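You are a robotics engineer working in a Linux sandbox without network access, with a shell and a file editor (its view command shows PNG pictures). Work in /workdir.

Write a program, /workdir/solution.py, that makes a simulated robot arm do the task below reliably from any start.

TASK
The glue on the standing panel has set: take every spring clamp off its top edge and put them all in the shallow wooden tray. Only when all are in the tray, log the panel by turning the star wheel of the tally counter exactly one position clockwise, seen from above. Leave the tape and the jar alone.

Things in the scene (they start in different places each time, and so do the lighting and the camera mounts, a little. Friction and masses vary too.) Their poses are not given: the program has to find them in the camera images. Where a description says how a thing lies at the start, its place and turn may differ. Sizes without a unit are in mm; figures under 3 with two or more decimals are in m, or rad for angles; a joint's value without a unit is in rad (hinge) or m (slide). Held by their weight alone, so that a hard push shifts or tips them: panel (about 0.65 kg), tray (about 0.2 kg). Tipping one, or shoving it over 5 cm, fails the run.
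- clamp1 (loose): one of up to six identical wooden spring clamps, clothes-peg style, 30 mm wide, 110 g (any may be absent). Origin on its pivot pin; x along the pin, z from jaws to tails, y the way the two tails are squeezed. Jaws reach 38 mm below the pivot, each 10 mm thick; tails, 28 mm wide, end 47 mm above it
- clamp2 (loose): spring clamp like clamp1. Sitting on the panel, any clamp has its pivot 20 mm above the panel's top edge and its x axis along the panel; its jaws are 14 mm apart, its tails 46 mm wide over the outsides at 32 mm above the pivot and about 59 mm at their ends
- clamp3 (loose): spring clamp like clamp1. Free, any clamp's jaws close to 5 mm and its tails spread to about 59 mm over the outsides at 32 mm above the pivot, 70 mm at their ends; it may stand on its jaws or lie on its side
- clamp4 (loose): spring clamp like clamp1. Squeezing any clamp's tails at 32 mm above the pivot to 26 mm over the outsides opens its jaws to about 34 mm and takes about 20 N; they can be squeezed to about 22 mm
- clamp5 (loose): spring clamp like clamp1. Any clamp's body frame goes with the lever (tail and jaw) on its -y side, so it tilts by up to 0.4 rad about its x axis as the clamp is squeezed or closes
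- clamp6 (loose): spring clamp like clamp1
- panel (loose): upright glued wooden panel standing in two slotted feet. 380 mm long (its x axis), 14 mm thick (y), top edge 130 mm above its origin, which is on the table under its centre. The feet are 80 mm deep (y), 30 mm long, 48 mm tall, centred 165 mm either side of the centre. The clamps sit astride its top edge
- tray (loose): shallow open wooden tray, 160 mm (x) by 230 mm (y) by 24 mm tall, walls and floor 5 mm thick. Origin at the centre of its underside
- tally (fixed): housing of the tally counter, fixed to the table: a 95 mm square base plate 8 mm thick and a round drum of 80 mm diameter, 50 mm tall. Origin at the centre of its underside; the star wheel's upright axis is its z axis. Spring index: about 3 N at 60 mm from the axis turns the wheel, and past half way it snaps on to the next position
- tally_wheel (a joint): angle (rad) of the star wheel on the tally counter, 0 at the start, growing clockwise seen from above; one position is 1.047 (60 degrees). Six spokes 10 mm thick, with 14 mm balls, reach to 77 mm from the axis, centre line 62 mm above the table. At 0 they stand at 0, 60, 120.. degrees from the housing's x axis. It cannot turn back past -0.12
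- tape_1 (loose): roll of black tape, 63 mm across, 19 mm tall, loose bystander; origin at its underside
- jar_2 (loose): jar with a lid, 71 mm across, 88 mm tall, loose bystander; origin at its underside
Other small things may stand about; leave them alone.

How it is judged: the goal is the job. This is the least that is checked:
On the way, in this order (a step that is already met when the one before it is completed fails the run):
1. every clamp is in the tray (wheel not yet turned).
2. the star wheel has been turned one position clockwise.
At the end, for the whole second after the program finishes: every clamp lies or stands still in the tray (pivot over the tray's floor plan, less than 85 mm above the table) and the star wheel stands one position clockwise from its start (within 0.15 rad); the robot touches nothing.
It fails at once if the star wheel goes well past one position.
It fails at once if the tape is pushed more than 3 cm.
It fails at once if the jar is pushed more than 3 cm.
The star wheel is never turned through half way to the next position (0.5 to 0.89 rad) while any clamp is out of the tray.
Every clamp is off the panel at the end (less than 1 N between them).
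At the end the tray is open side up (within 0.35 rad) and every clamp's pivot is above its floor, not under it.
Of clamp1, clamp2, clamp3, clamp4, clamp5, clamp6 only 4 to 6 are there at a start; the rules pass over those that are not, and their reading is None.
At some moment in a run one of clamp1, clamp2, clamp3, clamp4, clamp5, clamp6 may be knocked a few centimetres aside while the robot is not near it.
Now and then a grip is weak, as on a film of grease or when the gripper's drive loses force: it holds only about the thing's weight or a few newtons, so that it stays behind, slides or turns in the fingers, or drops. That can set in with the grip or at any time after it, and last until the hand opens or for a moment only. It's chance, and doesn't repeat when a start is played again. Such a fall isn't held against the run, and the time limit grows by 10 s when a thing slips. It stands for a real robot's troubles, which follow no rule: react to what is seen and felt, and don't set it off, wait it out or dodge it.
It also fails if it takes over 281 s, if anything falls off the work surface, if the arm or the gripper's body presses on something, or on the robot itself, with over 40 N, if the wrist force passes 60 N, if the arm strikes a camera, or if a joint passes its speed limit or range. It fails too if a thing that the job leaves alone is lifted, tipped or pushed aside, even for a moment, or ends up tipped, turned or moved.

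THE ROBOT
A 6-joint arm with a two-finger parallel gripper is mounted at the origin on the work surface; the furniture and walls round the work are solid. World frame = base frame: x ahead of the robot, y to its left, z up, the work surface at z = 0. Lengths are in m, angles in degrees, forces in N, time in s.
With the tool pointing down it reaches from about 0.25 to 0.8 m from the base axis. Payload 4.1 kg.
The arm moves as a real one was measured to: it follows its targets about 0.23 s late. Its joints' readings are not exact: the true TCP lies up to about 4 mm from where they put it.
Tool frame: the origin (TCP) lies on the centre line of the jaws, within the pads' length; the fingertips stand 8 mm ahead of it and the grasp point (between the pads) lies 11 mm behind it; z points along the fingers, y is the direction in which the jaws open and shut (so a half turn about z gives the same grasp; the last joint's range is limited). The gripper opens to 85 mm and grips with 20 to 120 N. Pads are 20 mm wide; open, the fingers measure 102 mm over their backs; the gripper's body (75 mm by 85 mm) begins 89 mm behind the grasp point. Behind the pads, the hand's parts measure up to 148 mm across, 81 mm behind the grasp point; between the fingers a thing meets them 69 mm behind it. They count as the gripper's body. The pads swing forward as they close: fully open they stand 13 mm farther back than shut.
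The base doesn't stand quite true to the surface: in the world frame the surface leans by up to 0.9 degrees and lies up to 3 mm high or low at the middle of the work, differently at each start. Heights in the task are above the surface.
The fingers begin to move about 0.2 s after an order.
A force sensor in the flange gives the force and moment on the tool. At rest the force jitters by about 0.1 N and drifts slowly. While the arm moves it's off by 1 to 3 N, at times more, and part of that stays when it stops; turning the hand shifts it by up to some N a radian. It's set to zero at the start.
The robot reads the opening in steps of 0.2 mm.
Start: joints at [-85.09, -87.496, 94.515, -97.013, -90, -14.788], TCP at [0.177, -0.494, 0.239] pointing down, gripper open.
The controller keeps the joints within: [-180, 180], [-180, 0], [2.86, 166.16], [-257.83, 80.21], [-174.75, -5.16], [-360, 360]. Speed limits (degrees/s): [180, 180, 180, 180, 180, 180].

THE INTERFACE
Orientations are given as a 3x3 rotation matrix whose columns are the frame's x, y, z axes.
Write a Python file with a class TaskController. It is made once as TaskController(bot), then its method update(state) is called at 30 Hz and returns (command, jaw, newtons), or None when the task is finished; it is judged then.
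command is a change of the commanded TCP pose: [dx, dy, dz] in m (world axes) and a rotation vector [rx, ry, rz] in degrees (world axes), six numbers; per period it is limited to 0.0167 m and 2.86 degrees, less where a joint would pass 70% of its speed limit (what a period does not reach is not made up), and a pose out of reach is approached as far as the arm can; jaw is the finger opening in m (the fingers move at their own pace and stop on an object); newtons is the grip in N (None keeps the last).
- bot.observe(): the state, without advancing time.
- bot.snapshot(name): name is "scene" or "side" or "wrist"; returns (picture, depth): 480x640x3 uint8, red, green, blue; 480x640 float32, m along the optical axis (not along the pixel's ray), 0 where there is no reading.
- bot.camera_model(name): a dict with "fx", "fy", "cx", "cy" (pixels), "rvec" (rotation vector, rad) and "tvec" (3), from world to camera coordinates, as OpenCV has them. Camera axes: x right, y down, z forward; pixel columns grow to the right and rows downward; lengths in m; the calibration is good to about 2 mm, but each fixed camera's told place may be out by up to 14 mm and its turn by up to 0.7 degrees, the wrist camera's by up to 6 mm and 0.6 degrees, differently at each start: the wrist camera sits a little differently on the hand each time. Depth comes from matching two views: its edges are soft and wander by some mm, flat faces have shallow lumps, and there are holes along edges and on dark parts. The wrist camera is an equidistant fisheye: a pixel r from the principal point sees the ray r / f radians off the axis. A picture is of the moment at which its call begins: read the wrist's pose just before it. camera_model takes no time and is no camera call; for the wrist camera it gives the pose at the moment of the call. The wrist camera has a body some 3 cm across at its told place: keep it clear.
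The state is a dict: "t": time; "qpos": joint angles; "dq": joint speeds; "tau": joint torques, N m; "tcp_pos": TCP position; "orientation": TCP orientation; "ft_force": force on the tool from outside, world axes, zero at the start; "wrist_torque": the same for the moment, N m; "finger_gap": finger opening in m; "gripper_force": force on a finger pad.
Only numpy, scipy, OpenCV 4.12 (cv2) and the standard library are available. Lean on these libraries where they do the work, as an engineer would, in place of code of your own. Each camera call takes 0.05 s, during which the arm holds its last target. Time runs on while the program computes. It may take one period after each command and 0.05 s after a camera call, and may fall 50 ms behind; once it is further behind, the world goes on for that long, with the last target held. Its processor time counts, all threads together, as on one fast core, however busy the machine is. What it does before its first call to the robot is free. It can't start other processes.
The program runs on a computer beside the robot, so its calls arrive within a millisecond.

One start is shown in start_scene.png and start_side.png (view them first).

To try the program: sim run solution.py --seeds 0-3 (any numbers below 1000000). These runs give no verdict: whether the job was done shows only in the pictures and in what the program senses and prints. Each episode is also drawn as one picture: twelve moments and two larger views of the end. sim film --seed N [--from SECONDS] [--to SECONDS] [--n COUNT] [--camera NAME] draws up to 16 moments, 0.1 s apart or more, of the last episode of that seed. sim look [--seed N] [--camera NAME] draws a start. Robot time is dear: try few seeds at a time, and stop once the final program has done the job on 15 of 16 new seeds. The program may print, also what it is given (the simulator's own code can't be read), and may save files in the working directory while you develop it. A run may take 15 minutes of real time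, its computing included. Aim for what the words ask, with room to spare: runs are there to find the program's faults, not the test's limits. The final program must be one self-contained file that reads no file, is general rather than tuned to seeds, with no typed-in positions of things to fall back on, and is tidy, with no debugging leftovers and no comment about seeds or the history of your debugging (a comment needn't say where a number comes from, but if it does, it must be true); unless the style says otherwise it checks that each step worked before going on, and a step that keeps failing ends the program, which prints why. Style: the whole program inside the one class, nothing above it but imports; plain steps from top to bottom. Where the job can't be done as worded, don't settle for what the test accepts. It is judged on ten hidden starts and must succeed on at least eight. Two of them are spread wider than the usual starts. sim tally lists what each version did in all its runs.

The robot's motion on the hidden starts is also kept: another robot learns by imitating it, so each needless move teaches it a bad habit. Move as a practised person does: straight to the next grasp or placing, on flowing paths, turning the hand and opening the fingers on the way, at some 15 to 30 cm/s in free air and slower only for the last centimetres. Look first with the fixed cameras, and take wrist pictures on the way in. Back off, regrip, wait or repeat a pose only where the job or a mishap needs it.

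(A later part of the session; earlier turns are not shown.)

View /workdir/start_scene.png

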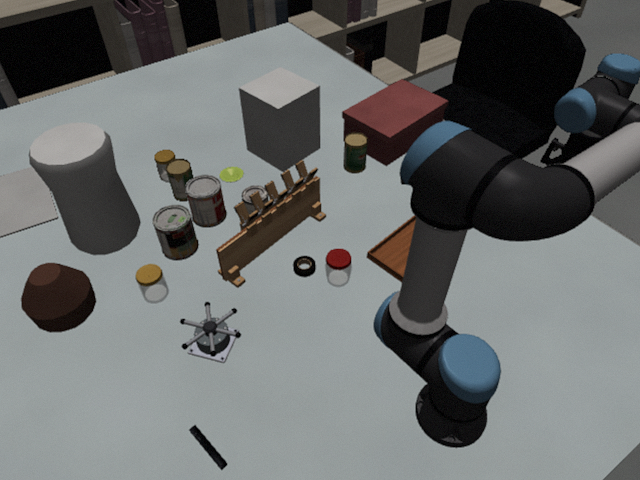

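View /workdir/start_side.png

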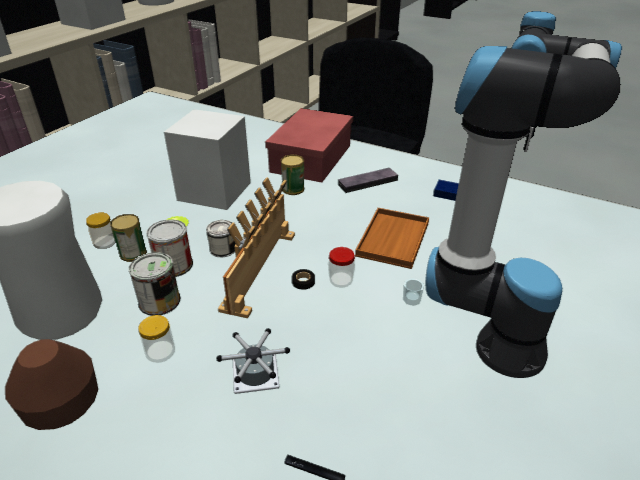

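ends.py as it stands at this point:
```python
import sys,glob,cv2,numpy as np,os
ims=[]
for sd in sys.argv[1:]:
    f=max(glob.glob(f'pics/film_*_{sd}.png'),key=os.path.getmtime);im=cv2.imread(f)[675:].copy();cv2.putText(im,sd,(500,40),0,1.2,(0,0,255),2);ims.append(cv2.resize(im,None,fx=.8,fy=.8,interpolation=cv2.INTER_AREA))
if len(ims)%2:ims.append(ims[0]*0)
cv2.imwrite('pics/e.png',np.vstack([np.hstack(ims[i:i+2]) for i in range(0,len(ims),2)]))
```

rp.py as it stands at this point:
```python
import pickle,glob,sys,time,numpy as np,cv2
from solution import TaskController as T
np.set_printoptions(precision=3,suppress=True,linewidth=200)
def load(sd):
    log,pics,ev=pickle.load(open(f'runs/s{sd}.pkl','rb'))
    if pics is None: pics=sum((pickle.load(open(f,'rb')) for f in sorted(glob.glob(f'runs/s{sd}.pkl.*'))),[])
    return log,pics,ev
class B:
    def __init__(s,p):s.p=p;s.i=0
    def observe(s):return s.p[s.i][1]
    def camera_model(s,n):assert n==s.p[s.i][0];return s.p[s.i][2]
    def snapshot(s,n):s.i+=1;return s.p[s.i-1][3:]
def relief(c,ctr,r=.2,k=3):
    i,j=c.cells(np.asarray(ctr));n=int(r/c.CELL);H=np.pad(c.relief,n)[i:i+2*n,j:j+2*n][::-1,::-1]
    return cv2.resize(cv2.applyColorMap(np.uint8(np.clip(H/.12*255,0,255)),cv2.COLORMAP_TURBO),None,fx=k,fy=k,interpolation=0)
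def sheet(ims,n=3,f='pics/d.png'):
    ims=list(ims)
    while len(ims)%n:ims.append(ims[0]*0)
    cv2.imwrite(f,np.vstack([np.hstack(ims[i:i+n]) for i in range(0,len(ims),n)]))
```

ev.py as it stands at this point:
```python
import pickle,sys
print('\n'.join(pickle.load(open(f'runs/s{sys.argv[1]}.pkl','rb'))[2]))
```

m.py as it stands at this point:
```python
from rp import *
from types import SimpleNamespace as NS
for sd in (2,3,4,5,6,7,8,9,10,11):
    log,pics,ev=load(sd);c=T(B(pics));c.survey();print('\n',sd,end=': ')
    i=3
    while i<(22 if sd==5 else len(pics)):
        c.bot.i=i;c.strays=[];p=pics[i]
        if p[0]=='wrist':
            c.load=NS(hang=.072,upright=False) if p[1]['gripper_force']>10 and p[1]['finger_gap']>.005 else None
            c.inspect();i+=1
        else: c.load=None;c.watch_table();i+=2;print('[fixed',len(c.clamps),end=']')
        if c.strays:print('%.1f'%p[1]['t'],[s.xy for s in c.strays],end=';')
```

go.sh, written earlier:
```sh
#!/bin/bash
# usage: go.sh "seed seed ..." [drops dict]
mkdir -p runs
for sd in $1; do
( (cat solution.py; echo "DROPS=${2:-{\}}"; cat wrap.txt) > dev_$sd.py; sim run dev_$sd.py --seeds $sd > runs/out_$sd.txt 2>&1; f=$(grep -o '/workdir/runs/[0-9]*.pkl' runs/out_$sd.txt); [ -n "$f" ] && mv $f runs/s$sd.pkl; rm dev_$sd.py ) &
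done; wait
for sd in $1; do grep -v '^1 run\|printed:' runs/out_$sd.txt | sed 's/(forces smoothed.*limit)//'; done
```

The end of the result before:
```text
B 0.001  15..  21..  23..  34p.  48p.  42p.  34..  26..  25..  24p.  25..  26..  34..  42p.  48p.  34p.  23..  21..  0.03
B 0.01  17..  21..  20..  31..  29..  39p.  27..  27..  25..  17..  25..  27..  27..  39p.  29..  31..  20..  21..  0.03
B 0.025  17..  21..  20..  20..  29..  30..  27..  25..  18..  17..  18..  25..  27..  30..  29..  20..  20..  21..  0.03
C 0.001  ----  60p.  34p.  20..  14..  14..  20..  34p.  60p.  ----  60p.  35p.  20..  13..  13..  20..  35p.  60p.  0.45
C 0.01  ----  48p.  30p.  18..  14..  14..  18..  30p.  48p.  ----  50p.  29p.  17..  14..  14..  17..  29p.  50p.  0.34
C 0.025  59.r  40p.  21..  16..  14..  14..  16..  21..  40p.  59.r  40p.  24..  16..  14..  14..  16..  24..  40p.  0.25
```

```bash
cd /workdir; rm -f runs/s*.pkl*; ./go.sh "100 101 102 103"; ./go.sh "104 105 106 107"; python3 ends.py 100 101 102 103 104 105 106 107
```

View /workdir/pics/e.png

```text
seed 100: ran (51.33 s, 0.19 s of it while the program computed)
  peaks : {'wrist_N': 3.14, 'joint_speed': 0.3}
    wheel offset 0.31 score 0.35
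    wheel offset 0.00 score 0.35
    Done: the clamps are in the tray and the wheel has gone one position on.
    clamps grips 5 /workdir/runs/220862625.pkl
seed 100 drawn, picture: /workdir/pics/film_35_100.png
seed 101: ran (52.21 s, 0.21 s of it while the program computed)
  peaks : {'wrist_N': 3.32, 'joint_speed': 0.53}
    wheel offset 0.35 score 0.46
    wheel offset 0.00 score 0.46
    Done: the clamps are in the tray and the wheel has gone one position on.
    clamps grips 5 /workdir/runs/220851171.pkl
seed 101 drawn, picture: /workdir/pics/film_33_101.png
seed 102: ran (50.55 s, 0.18 s of it while the program computed)
  peaks : {'wrist_N': 3.47, 'joint_speed': 0.54}
    wheel offset 0.31 score 0.48
    wheel offset 0.00 score 0.48
    Done: the clamps are in the tray and the wheel has gone one position on.
    clamps grips 5 /workdir/runs/220848332.pkl
seed 102 drawn, picture: /workdir/pics/film_32_102.png
seed 103: ran (61.43 s, 0.19 s of it while the program computed)
  peaks : {'wrist_N': 3.37, 'joint_speed': 0.61}
    wheel offset 0.35 score 0.37
    wheel offset 0.00 score 0.37
    Done: the clamps are in the tray and the wheel has gone one position on.
    clamps grips 6 /workdir/runs/220862270.pkl
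seed 103 drawn, picture: /workdir/pics/film_34_103.png
seed 104: ran (41.2 s, 0.27 s of it while the program computed)
  peaks : {'wrist_N': 3.58, 'joint_speed': 0.28}
    wheel offset 0.38 score 0.41
    wheel offset 0.00 score 0.41
    Done: the clamps are in the tray and the wheel has gone one position on.
    clamps grips 4 /workdir/runs/220925234.pkl
seed 104 drawn, picture: /workdir/pics/film_37_104.png
seed 105: ran (43.1 s, 0.2 s of it while the program computed)
  peaks : {'wrist_N': 3.61, 'joint_speed': 0.54}
    wheel offset 0.35 score 0.47
    wheel offset 0.00 score 0.47
    Done: the clamps are in the tray and the wheel has gone one position on.
    clamps grips 4 /workdir/runs/220937128.pkl
seed 105 drawn, picture: /workdir/pics/film_36_105.png
seed 106: ran (52.23 s, 0.19 s of it while the program computed)
  peaks : {'wrist_N': 3.78, 'joint_speed': 0.32}
    wheel offset 0.42 score 0.37
    wheel offset 0.00 score 0.37
    Done: the clamps are in the tray and the wheel has gone one position on.
    clamps grips 5 /workdir/runs/220936887.pkl
seed 106 drawn, picture: /workdir/pics/film_38_106.png
seed 107: ran (41.28 s, 0.18 s of it while the program computed)
  peaks : {'wrist_N': 3.64, 'joint_speed': 0.56}
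    wheel offset 0.38 score 0.45
    wheel offset 0.00 score 0.45
    Done: the clamps are in the tray and the wheel has gone one position on.
    clamps grips 4 /workdir/runs/220925915.pkl
seed 107 drawn, picture: /workdir/pics/film_39_107.png
```

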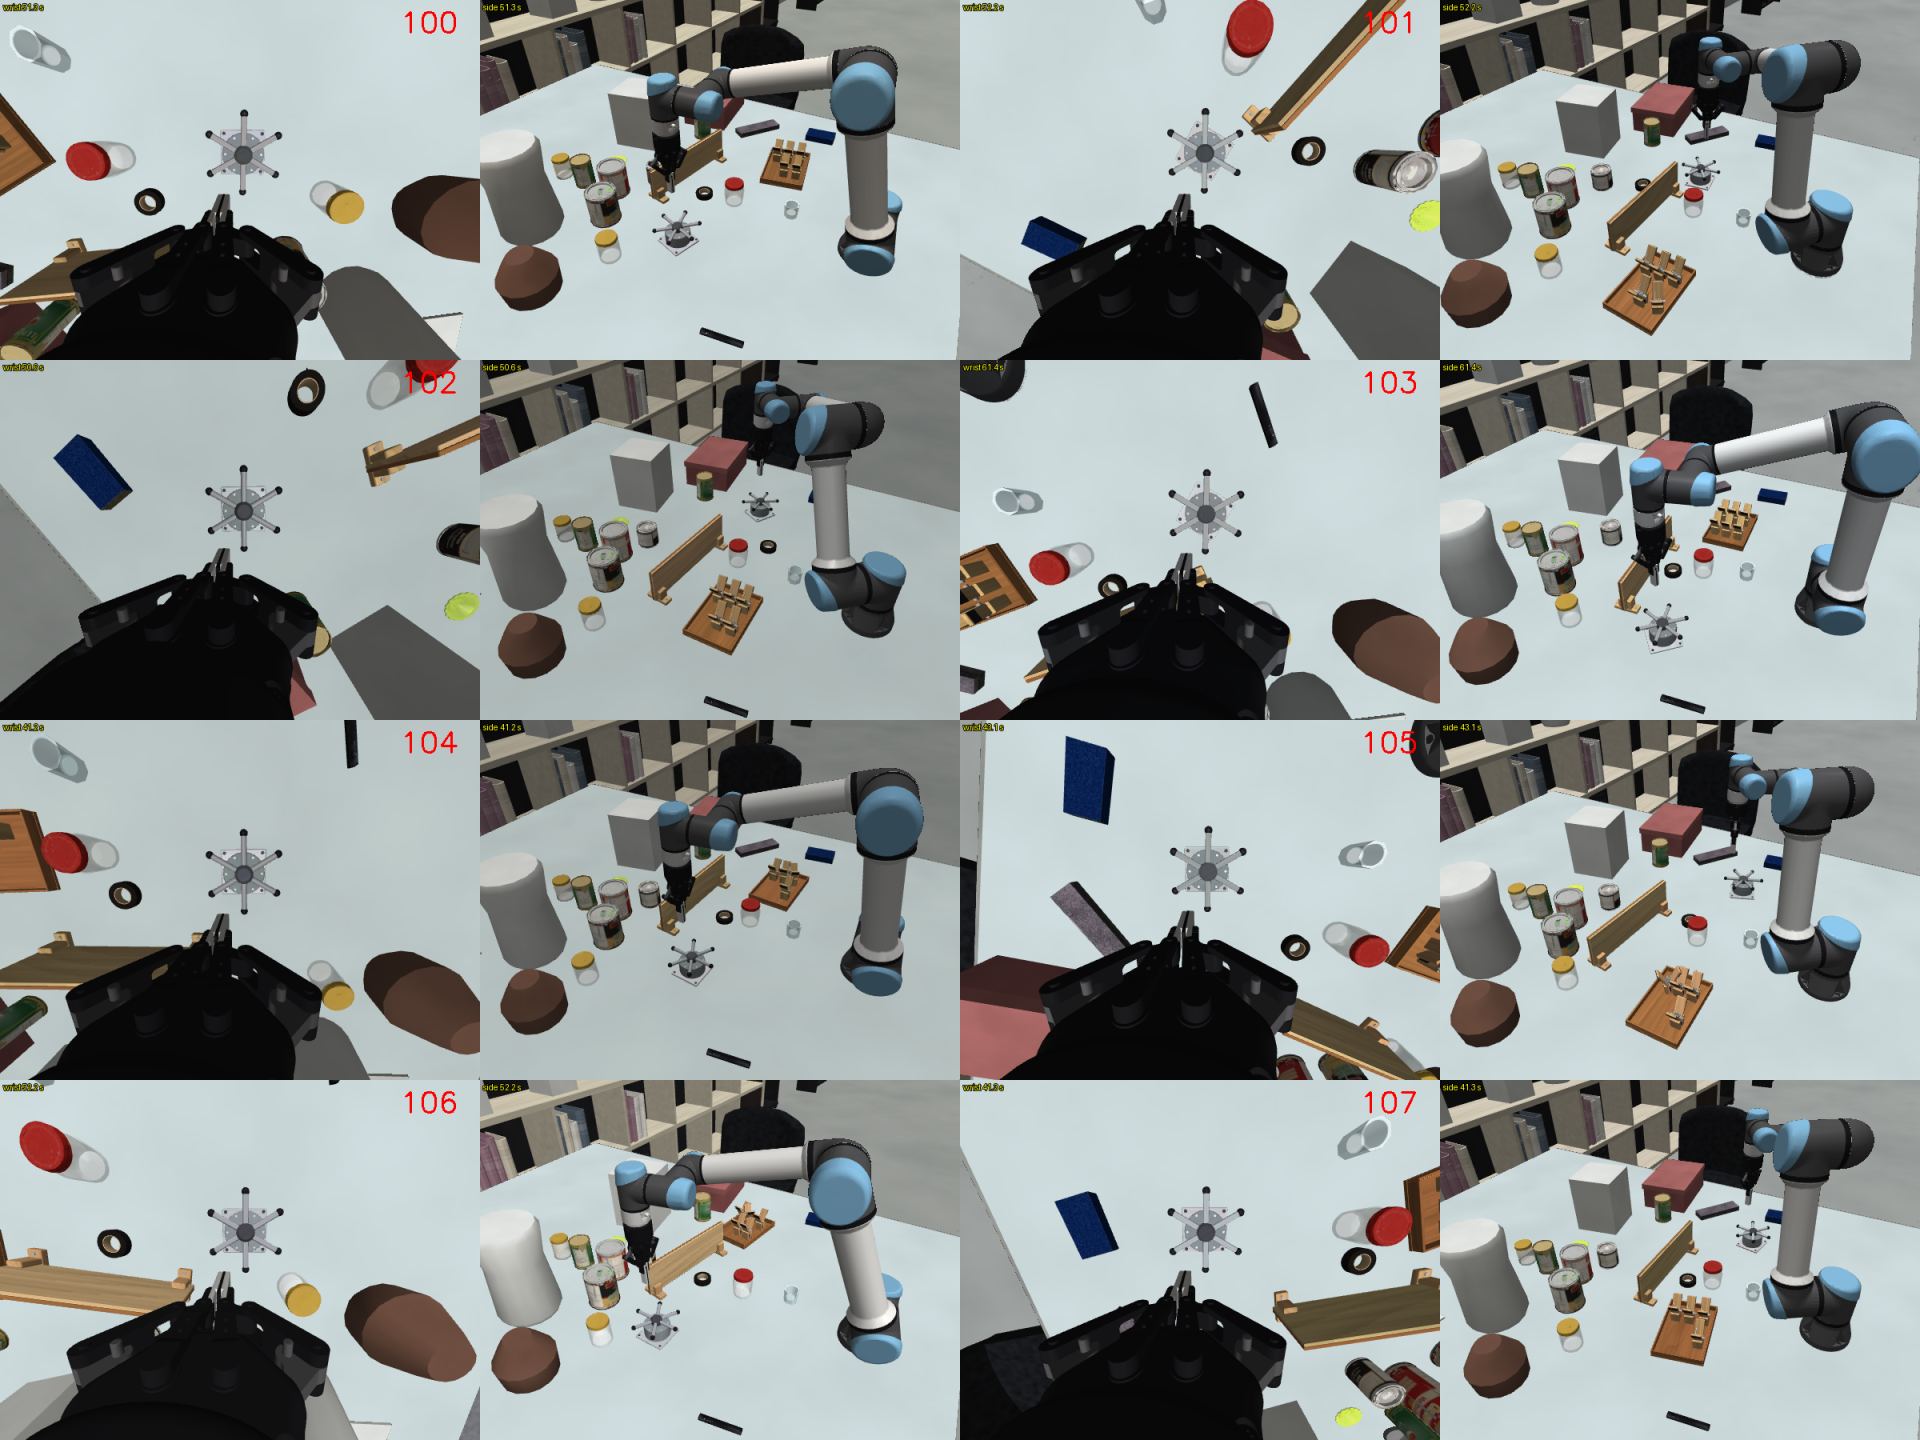

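```bash
cd /workdir; cat > trays.py <<'E'
from rp import *
import re
ims=[]
for sd in sys.argv[1:]:
    log,pics,ev=load(sd)
    k=[int(re.search(r'#(\d+)',e).group(1)) for e in ev if '#' in e][-1]
    x=np.uint8(255*(pics[k][3][...,::-1]/255.)**.7)[:400,60:540].copy();cv2.putText(x,sd,(10,30),0,1,(0,0,255),2);ims.append(x)
    g=[l[0]['finger_gap'] for l in log if l[0]['gripper_force']>25 and l[2]==0 and l[0]['finger_gap']>.003]
    print(sd,'gap %.4f %.4f'%(min(g),max(g)),'n',''.join(re.findall(r' n=(\d)',' '.join(ev))),[e[9:31] for e in ev if 'place' in e][1::2], set(re.findall(r'hang(\S+)',' '.join(ev))))
sheet(ims,4)
E
python3 trays.py 100 101 102 103 104 105 106 107;python3 ev.py 106 | cut -c1-250
```

View /workdir/pics/d.png

```text
100 gap 0.0193 0.0193 n 55444433332222111100 ['[0.046 0.048] h0.080 h', '[-0.     0.048] h0.080', '[-0.046  0.048] h0.080', '[ 0.046 -0.048] h0.080', '[-0.    -0.048] h0.080'] {'0.072'}
101 gap 0.0193 0.0195 n 55444433332222111100 ['[0.046 0.048] h0.080 h', '[0.    0.048] h0.080 h', '[-0.046  0.048] h0.080', '[ 0.046 -0.048] h0.080', '[-0.    -0.048] h0.080'] {'0.072'}
102 gap 0.0195 0.0195 n 55444433332222111100 ['[0.046 0.048] h0.080 h', '[-0.     0.048] h0.080', '[-0.046  0.048] h0.080', '[ 0.046 -0.048] h0.080', '[-0.    -0.048] h0.080'] {'0.072'}
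103 gap 0.0193 0.0193 n 665555444433332222111100 ['[0.046 0.048] h0.080 h', '[0.    0.048] h0.080 h', '[-0.046  0.048] h0.080', '[ 0.046 -0.048] h0.080', '[-0.    -0.048] h0.080', '[-0.046 -0.048] h0.080'] {'0.072'}
104 gap 0.0193 0.0193 n 4433332222111100 ['[0.046 0.048] h0.080 h', '[-0.     0.048] h0.080', '[-0.046  0.048] h0.080', '[ 0.046 -0.048] h0.080'] {'0.072'}
105 gap 0.0193 0.0195 n 4433332222111100 ['[0.046 0.048] h0.080 h', '[0.    0.048] h0.080 h', '[-0.046  0.048] h0.080', '[ 0.046 -0.048] h0.080'] {'0.072'}
106 gap 0.0193 0.0193 n 55444433332222111100 ['[0.046 0.048] h0.080 h', '[0.    0.048] h0.080 h', '[-0.046  0.048] h0.080', '[ 0.046 -0.048] h0.080', '[ 0.    -0.048] h0.080'] {'0.072'}
107 gap 0.0195 0.0197 n 4433332222111100 ['[0.046 0.048] h0.080 h', '[-0.     0.048] h0.080', '[-0.046  0.048] h0.080', '[ 0.046 -0.048] h0.080'] {'0.072'}
2.7 #3 tcp[ 0.557 -0.183  0.249] tray[ 0.588 -0.364] -3.290 panel[ 0.637 -0.001] 1.401 seen[[0.6208, -0.0958, 0.1993]] n=5 strays[] dbgNone
3.3 #4 tcp[ 0.605 -0.145  0.236] tray[ 0.588 -0.365] -3.293 panel[ 0.639 -0.007] 1.389 seen[[0.6125, -0.1521, 0.1997], [0.6226, -0.0958, 0.1996]] n=5 strays[] dbgNone
   gap 0.0193
   place [0.046 0.048] h0.080 hang0.072 yaw -3.29
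6.2 #5 tcp[ 0.569 -0.299  0.281] tray[ 0.586 -0.365] -3.297 panel[ 0.639 -0.007] 1.389 seen[] n=4 strays[] dbgNone
   place [0.046 0.048] h0.080 hang0.072 yaw -3.30
9.2 #6 tcp[ 0.534 -0.406  0.141] tray[ 0.584 -0.365] -3.292 panel[ 0.639 -0.007] 1.389 seen[] n=4 strays[] dbgNone
10.5 #7 tcp[ 0.598 -0.184  0.253] tray[ 0.588 -0.365] -3.289 panel[ 0.638 -0.007] 1.389 seen[[0.6212, -0.0965, 0.1997]] n=4 strays[] dbgNone
11.1 #8 tcp[ 0.62  -0.105  0.24 ] tray[ 0.588 -0.365] -3.291 panel[ 0.638 -0.007] 1.397 seen[[0.6223, -0.0956, 0.1999]] n=4 strays[] dbgNone
   gap 0.0193
   place [-0.     0.048] h0.080 hang0.072 yaw -3.29
14.1 #9 tcp[ 0.599 -0.287  0.281] tray[ 0.586 -0.366] -3.292 panel[ 0.634 -0.007] 1.401 seen[] n=3 strays[] dbgNone
   place [0.    0.048] h0.080 hang0.072 yaw -3.29
17.0 #10 tcp[ 0.579 -0.414  0.142] tray[ 0.584 -0.366] -3.290 panel[ 0.634 -0.007] 1.401 seen[] n=3 strays[] dbgNone
18.9 #11 tcp[ 0.63  -0.061  0.253] tray[ 0.584 -0.366] -3.290 panel[ 0.639 -0.006] 1.392 seen[[0.6433, 0.011, 0.1992]] n=3 strays[] dbgNone
19.4 #12 tcp[0.641 0.007 0.24 ] tray[ 0.584 -0.366] -3.290 panel[ 0.64  -0.007] 1.398 seen[[0.6425, 0.0117, 0.1997], [0.6527, 0.0664, 0.1997]] n=3 strays[] dbgNone
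   gap 0.0193
   place [-0.046  0.048] h0.080 hang0.072 yaw -3.29
22.8 #13 tcp[ 0.629 -0.302  0.283] tray[ 0.586 -0.367] -3.293 panel[ 0.636 -0.006] 1.399 seen[] n=2 strays[] dbgNone
   place [-0.046  0.048] h0.080 hang0.072 yaw -3.29
25.8 #14 tcp[ 0.625 -0.422  0.142] tray[ 0.584 -0.367] -3.285 panel[ 0.636 -0.006] 1.399 seen[] n=2 strays[] dbgNone
27.9 #15 tcp[ 0.649 -0.005  0.254] tray[ 0.584 -0.367] -3.285 panel[ 0.64  -0.006] 1.393 seen[[0.6534, 0.0667, 0.1996]] n=2 strays[] dbgNone
28.4 #16 tcp[0.653 0.06  0.241] tray[ 0.584 -0.367] -3.285 panel[ 0.641 -0.007] 1.395 seen[[0.6548, 0.0675, 0.1997], [0.6635, 0.1228, 0.1996]] n=2 strays[] dbgNone
   gap 0.0193
   place [ 0.046 -0.048] h0.080 hang0.072 yaw -3.29
31.7 #17 tcp[ 0.583 -0.187  0.283] tray[ 0.587 -0.366] -3.290 panel[ 0.641 -0.007] 1.395 seen[] n=1 strays[] dbgNone
   place [ 0.046 -0.048] h0.080 hang0.072 yaw -3.29
34.6 #18 tcp[ 0.549 -0.313  0.142] tray[ 0.585 -0.365] -3.286 panel[ 0.641 -0.007] 1.395 seen[] n=1 strays[] dbgNone
36.5 #19 tcp[0.644 0.046 0.254] tray[ 0.585 -0.365] -3.286 panel[ 0.639 -0.016] 1.395 seen[[0.665, 0.1243, 0.1994]] n=1 strays[] dbgNone
37.1 #20 tcp[0.663 0.116 0.241] tray[ 0.585 -0.365] -3.286 panel[ 0.64  -0.016] 1.393 seen[[0.6639, 0.1237, 0.1995]] n=1 strays[] dbgNone
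   gap 0.0193
   place [ 0.    -0.048] h0.080 hang0.072 yaw -3.29
40.6 #21 tcp[ 0.612 -0.202  0.284] tray[ 0.587 -0.366] -3.286 panel[ 0.635 -0.007] 1.397 seen[] n=0 strays[] dbgNone
   place [ 0.    -0.048] h0.080 hang0.072 yaw -3.29
43.5 #22 tcp[ 0.594 -0.319  0.143] tray[ 0.585 -0.365] -3.286 panel[ 0.634 -0.007] 1.396 seen[] n=0 strays[] dbgNone
```

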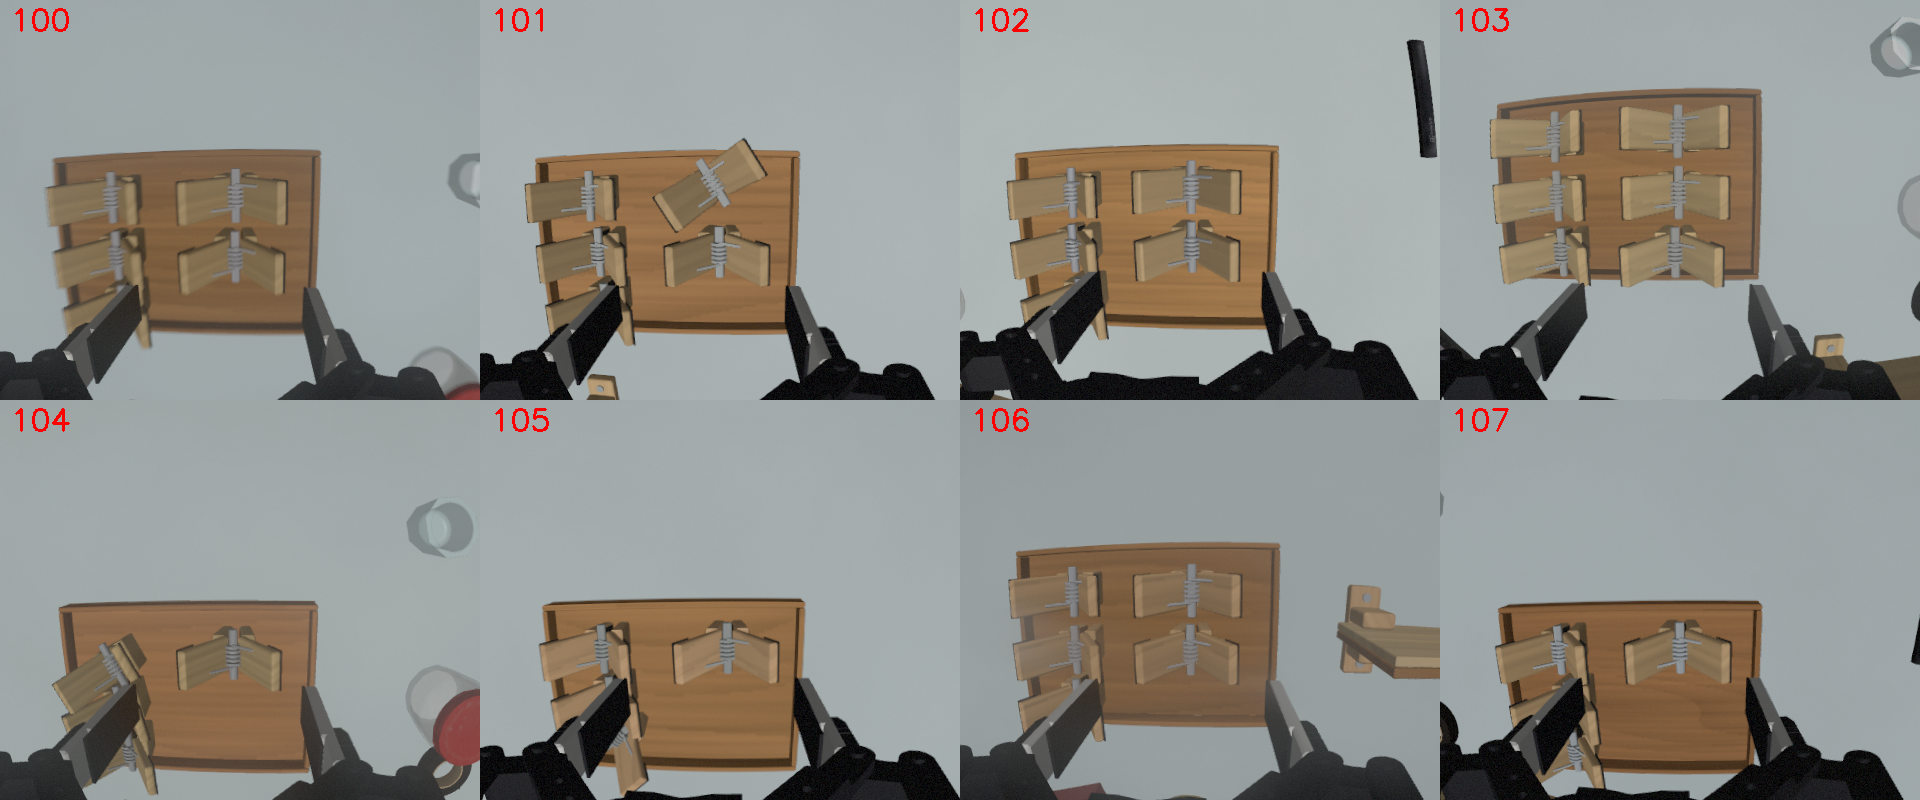

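```bash
cd /workdir; sim film --seed 106 --from 43 --to 52 --n 8 --camera side; cat > m.py <<'E'
from rp import *
ims=[]
log,pics,ev=load(106)
for p in pics:
    if p[0]=='side': ims.append(cv2.resize(p[3][120:260,290:470,::-1],None,fx=3.5,fy=3.5,interpolation=cv2.INTER_CUBIC))
for sd,ks in((101,(18,21,22)),(104,(6,9,10)),(105,(14,17,18))):
    log,pics,ev=load(sd)
    ims+=[cv2.resize(np.uint8(255*(pics[k][3][...,::-1]/255.)**.7),(630,490)) for k in ks]
sheet(ims)
E
python3 m.py
```

View /workdir/pics/d.png

```text
picture: /workdir/pics/part_0_106.png
```

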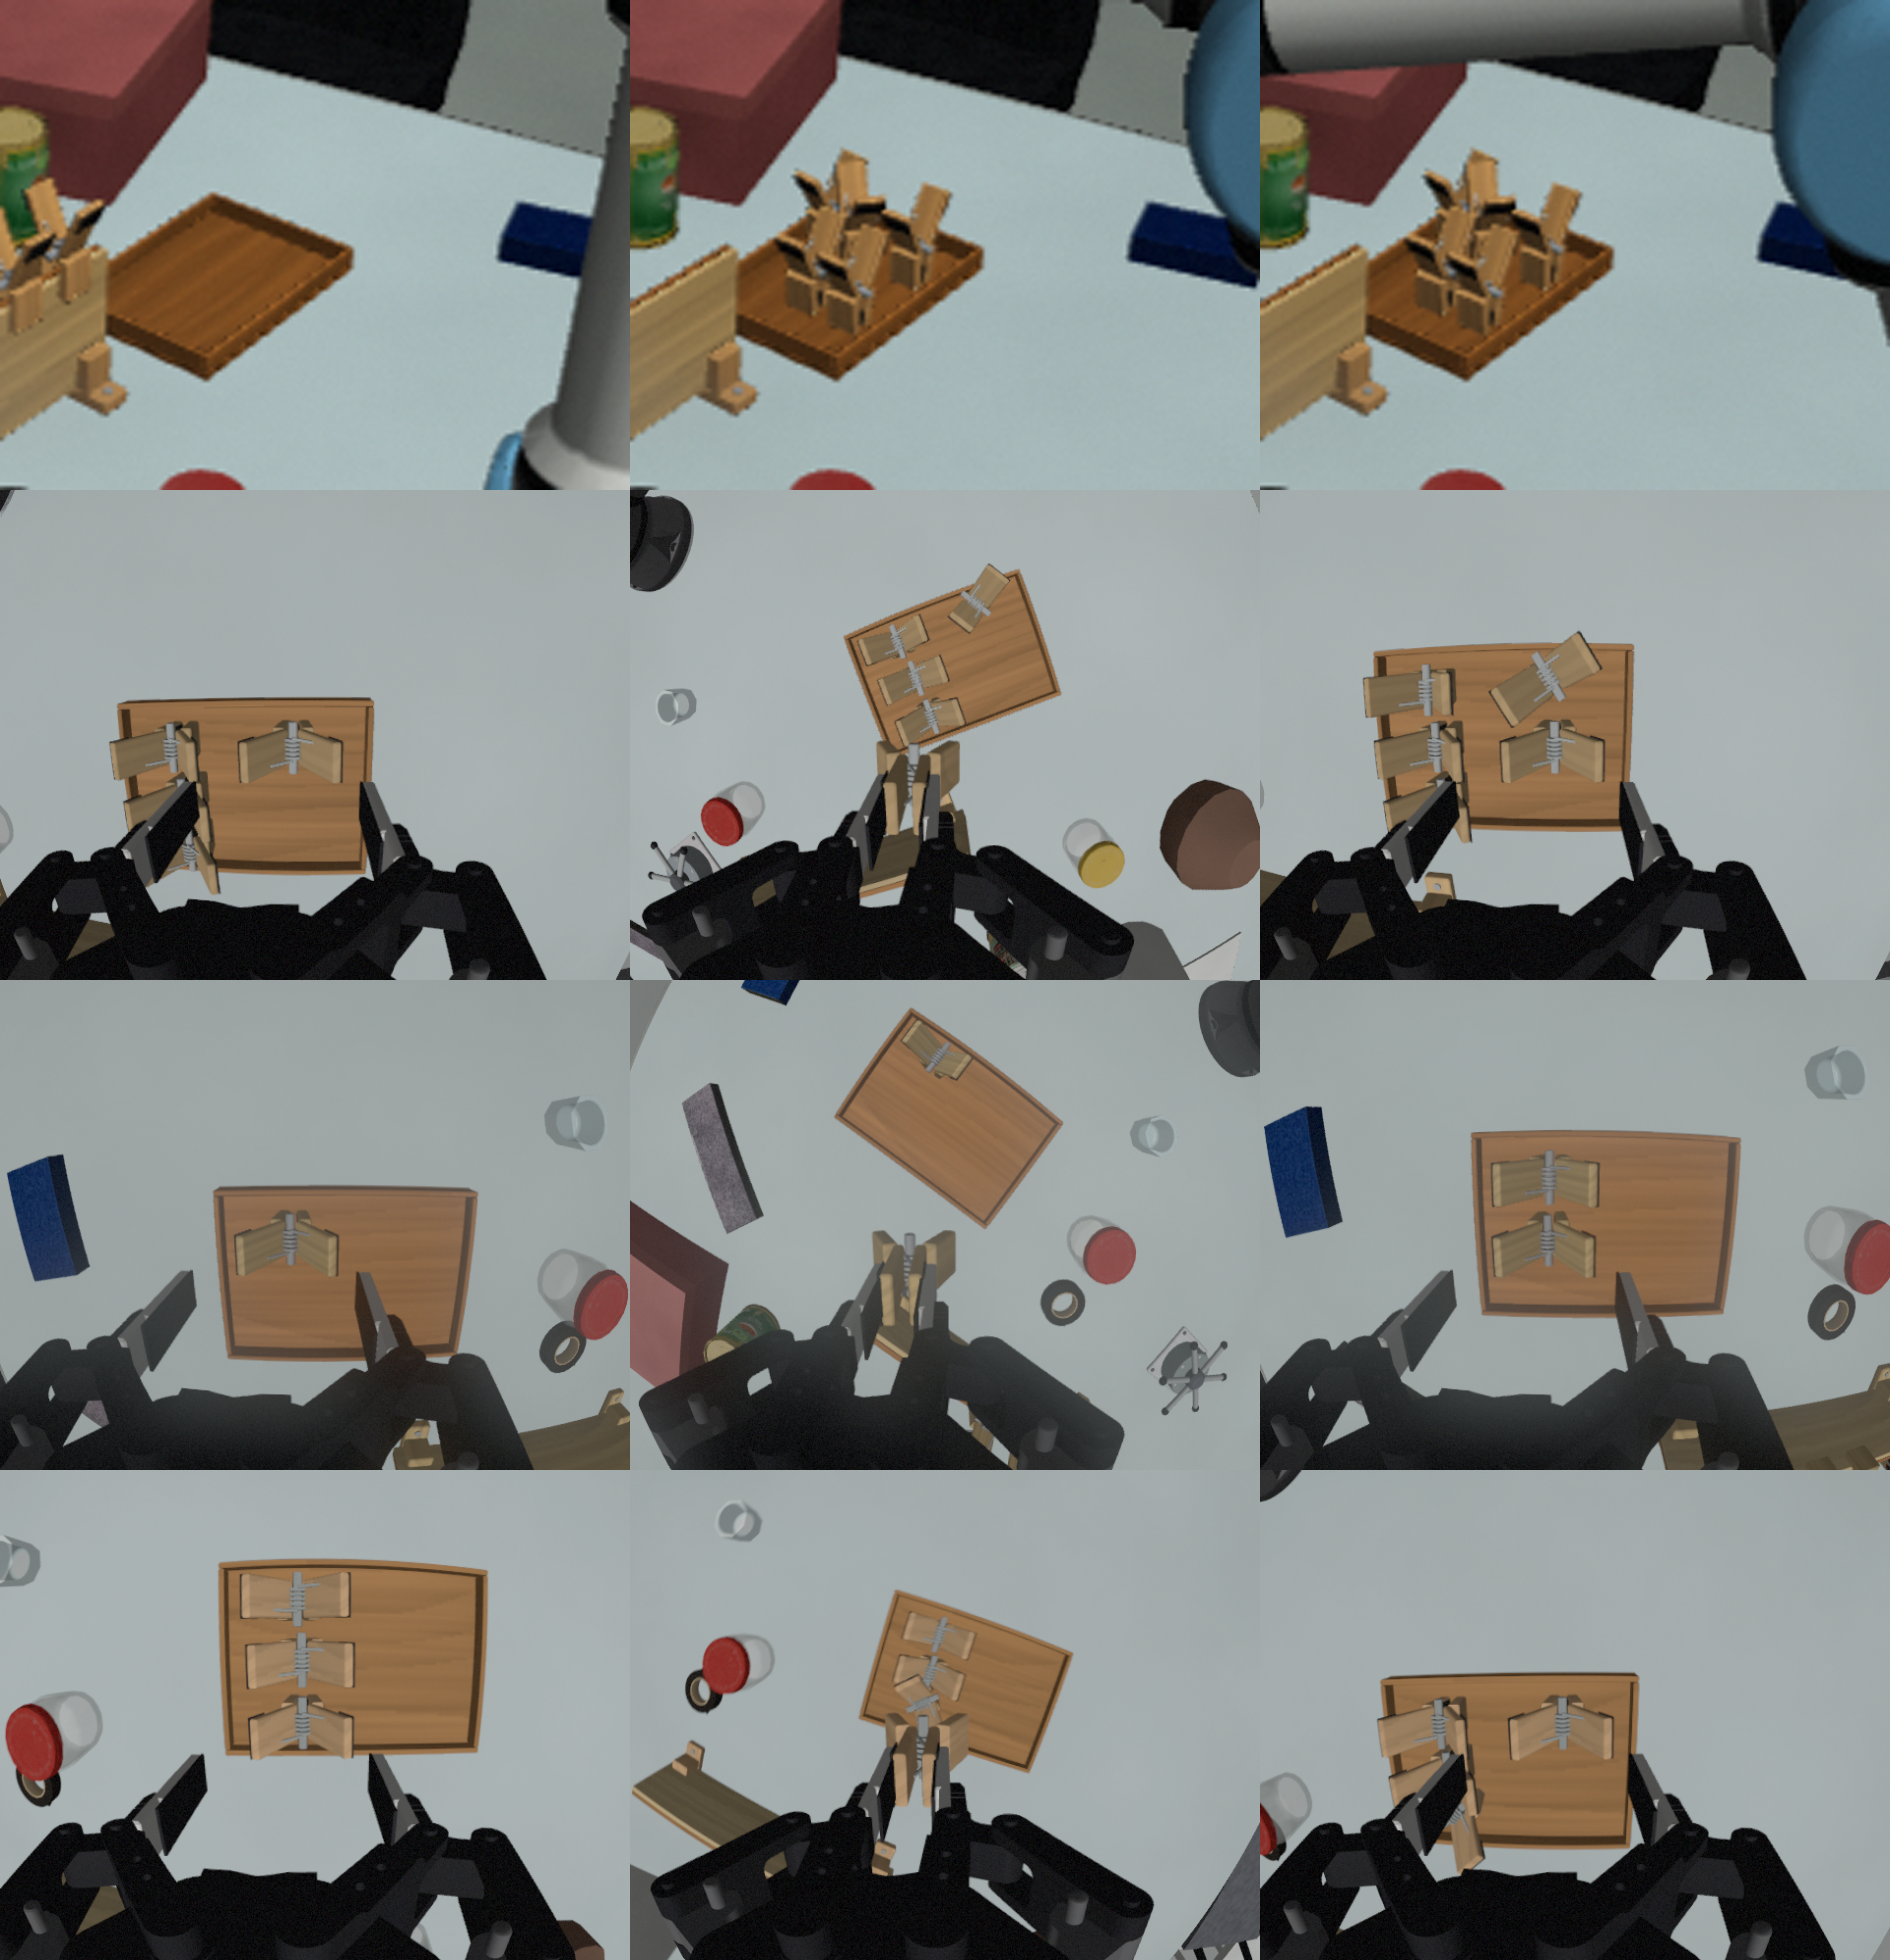

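```bash
cd /workdir; cat > m.py <<'E'
from rp import *
from types import SimpleNamespace as NS
for sd in range(100,108):
    log,pics,ev=load(sd);c=T(B(pics));c.survey();print(sd,end=': ');n=0
    for i in range(3,len(pics)):
        p=pics[i]
        if p[0]!='wrist':break
        c.bot.i=i;c.load=NS(hang=.072,upright=False) if p[1]['finger_gap']<.03 else None
        c.inspect()
        if c.load:
            c.bot.i=i;v=c.look('wrist');xy=c.tray.xy+c.turned(c.SLOTS[n],c.tray.yaw);n+=1
            P=xy+c.turned(c.box((-.018,.018),(-.05,.05),0)[:,:2],c.tray.yaw)
            u=np.clip(c.project(v,P,.07).astype(int),0,(319,239))
            print('%.2f d=%.2f'%(1-v.hand[u[:,1],u[:,0]].mean(),np.linalg.norm(P-v.origin[:2],axis=1).max()),end=' | ')
    print()
E
python3 m.py
```

```text
100: 1.00 d=0.10 | 1.00 d=0.11 | 1.00 d=0.12 | 1.00 d=0.10 | 1.00 d=0.11 | 
101: 1.00 d=0.12 | 1.00 d=0.07 | 1.00 d=0.08 | 1.00 d=0.11 | 1.00 d=0.11 | 
102: 1.00 d=0.10 | 1.00 d=0.12 | 1.00 d=0.14 | 1.00 d=0.17 | 1.00 d=0.18 | 
103: 1.00 d=0.21 | 1.00 d=0.22 | 1.00 d=0.22 | 1.00 d=0.20 | 1.00 d=0.20 | 1.00 d=0.20 | 
104: 1.00 d=0.11 | 1.00 d=0.12 | 1.00 d=0.14 | 1.00 d=0.13 | 
105: 1.00 d=0.15 | 1.00 d=0.16 | 1.00 d=0.17 | 1.00 d=0.14 | 
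106: 1.00 d=0.15 | 1.00 d=0.18 | 1.00 d=0.19 | 1.00 d=0.18 | 1.00 d=0.18 | 
107: 1.00 d=0.18 | 1.00 d=0.20 | 1.00 d=0.22 | 1.00 d=0.17 |
```

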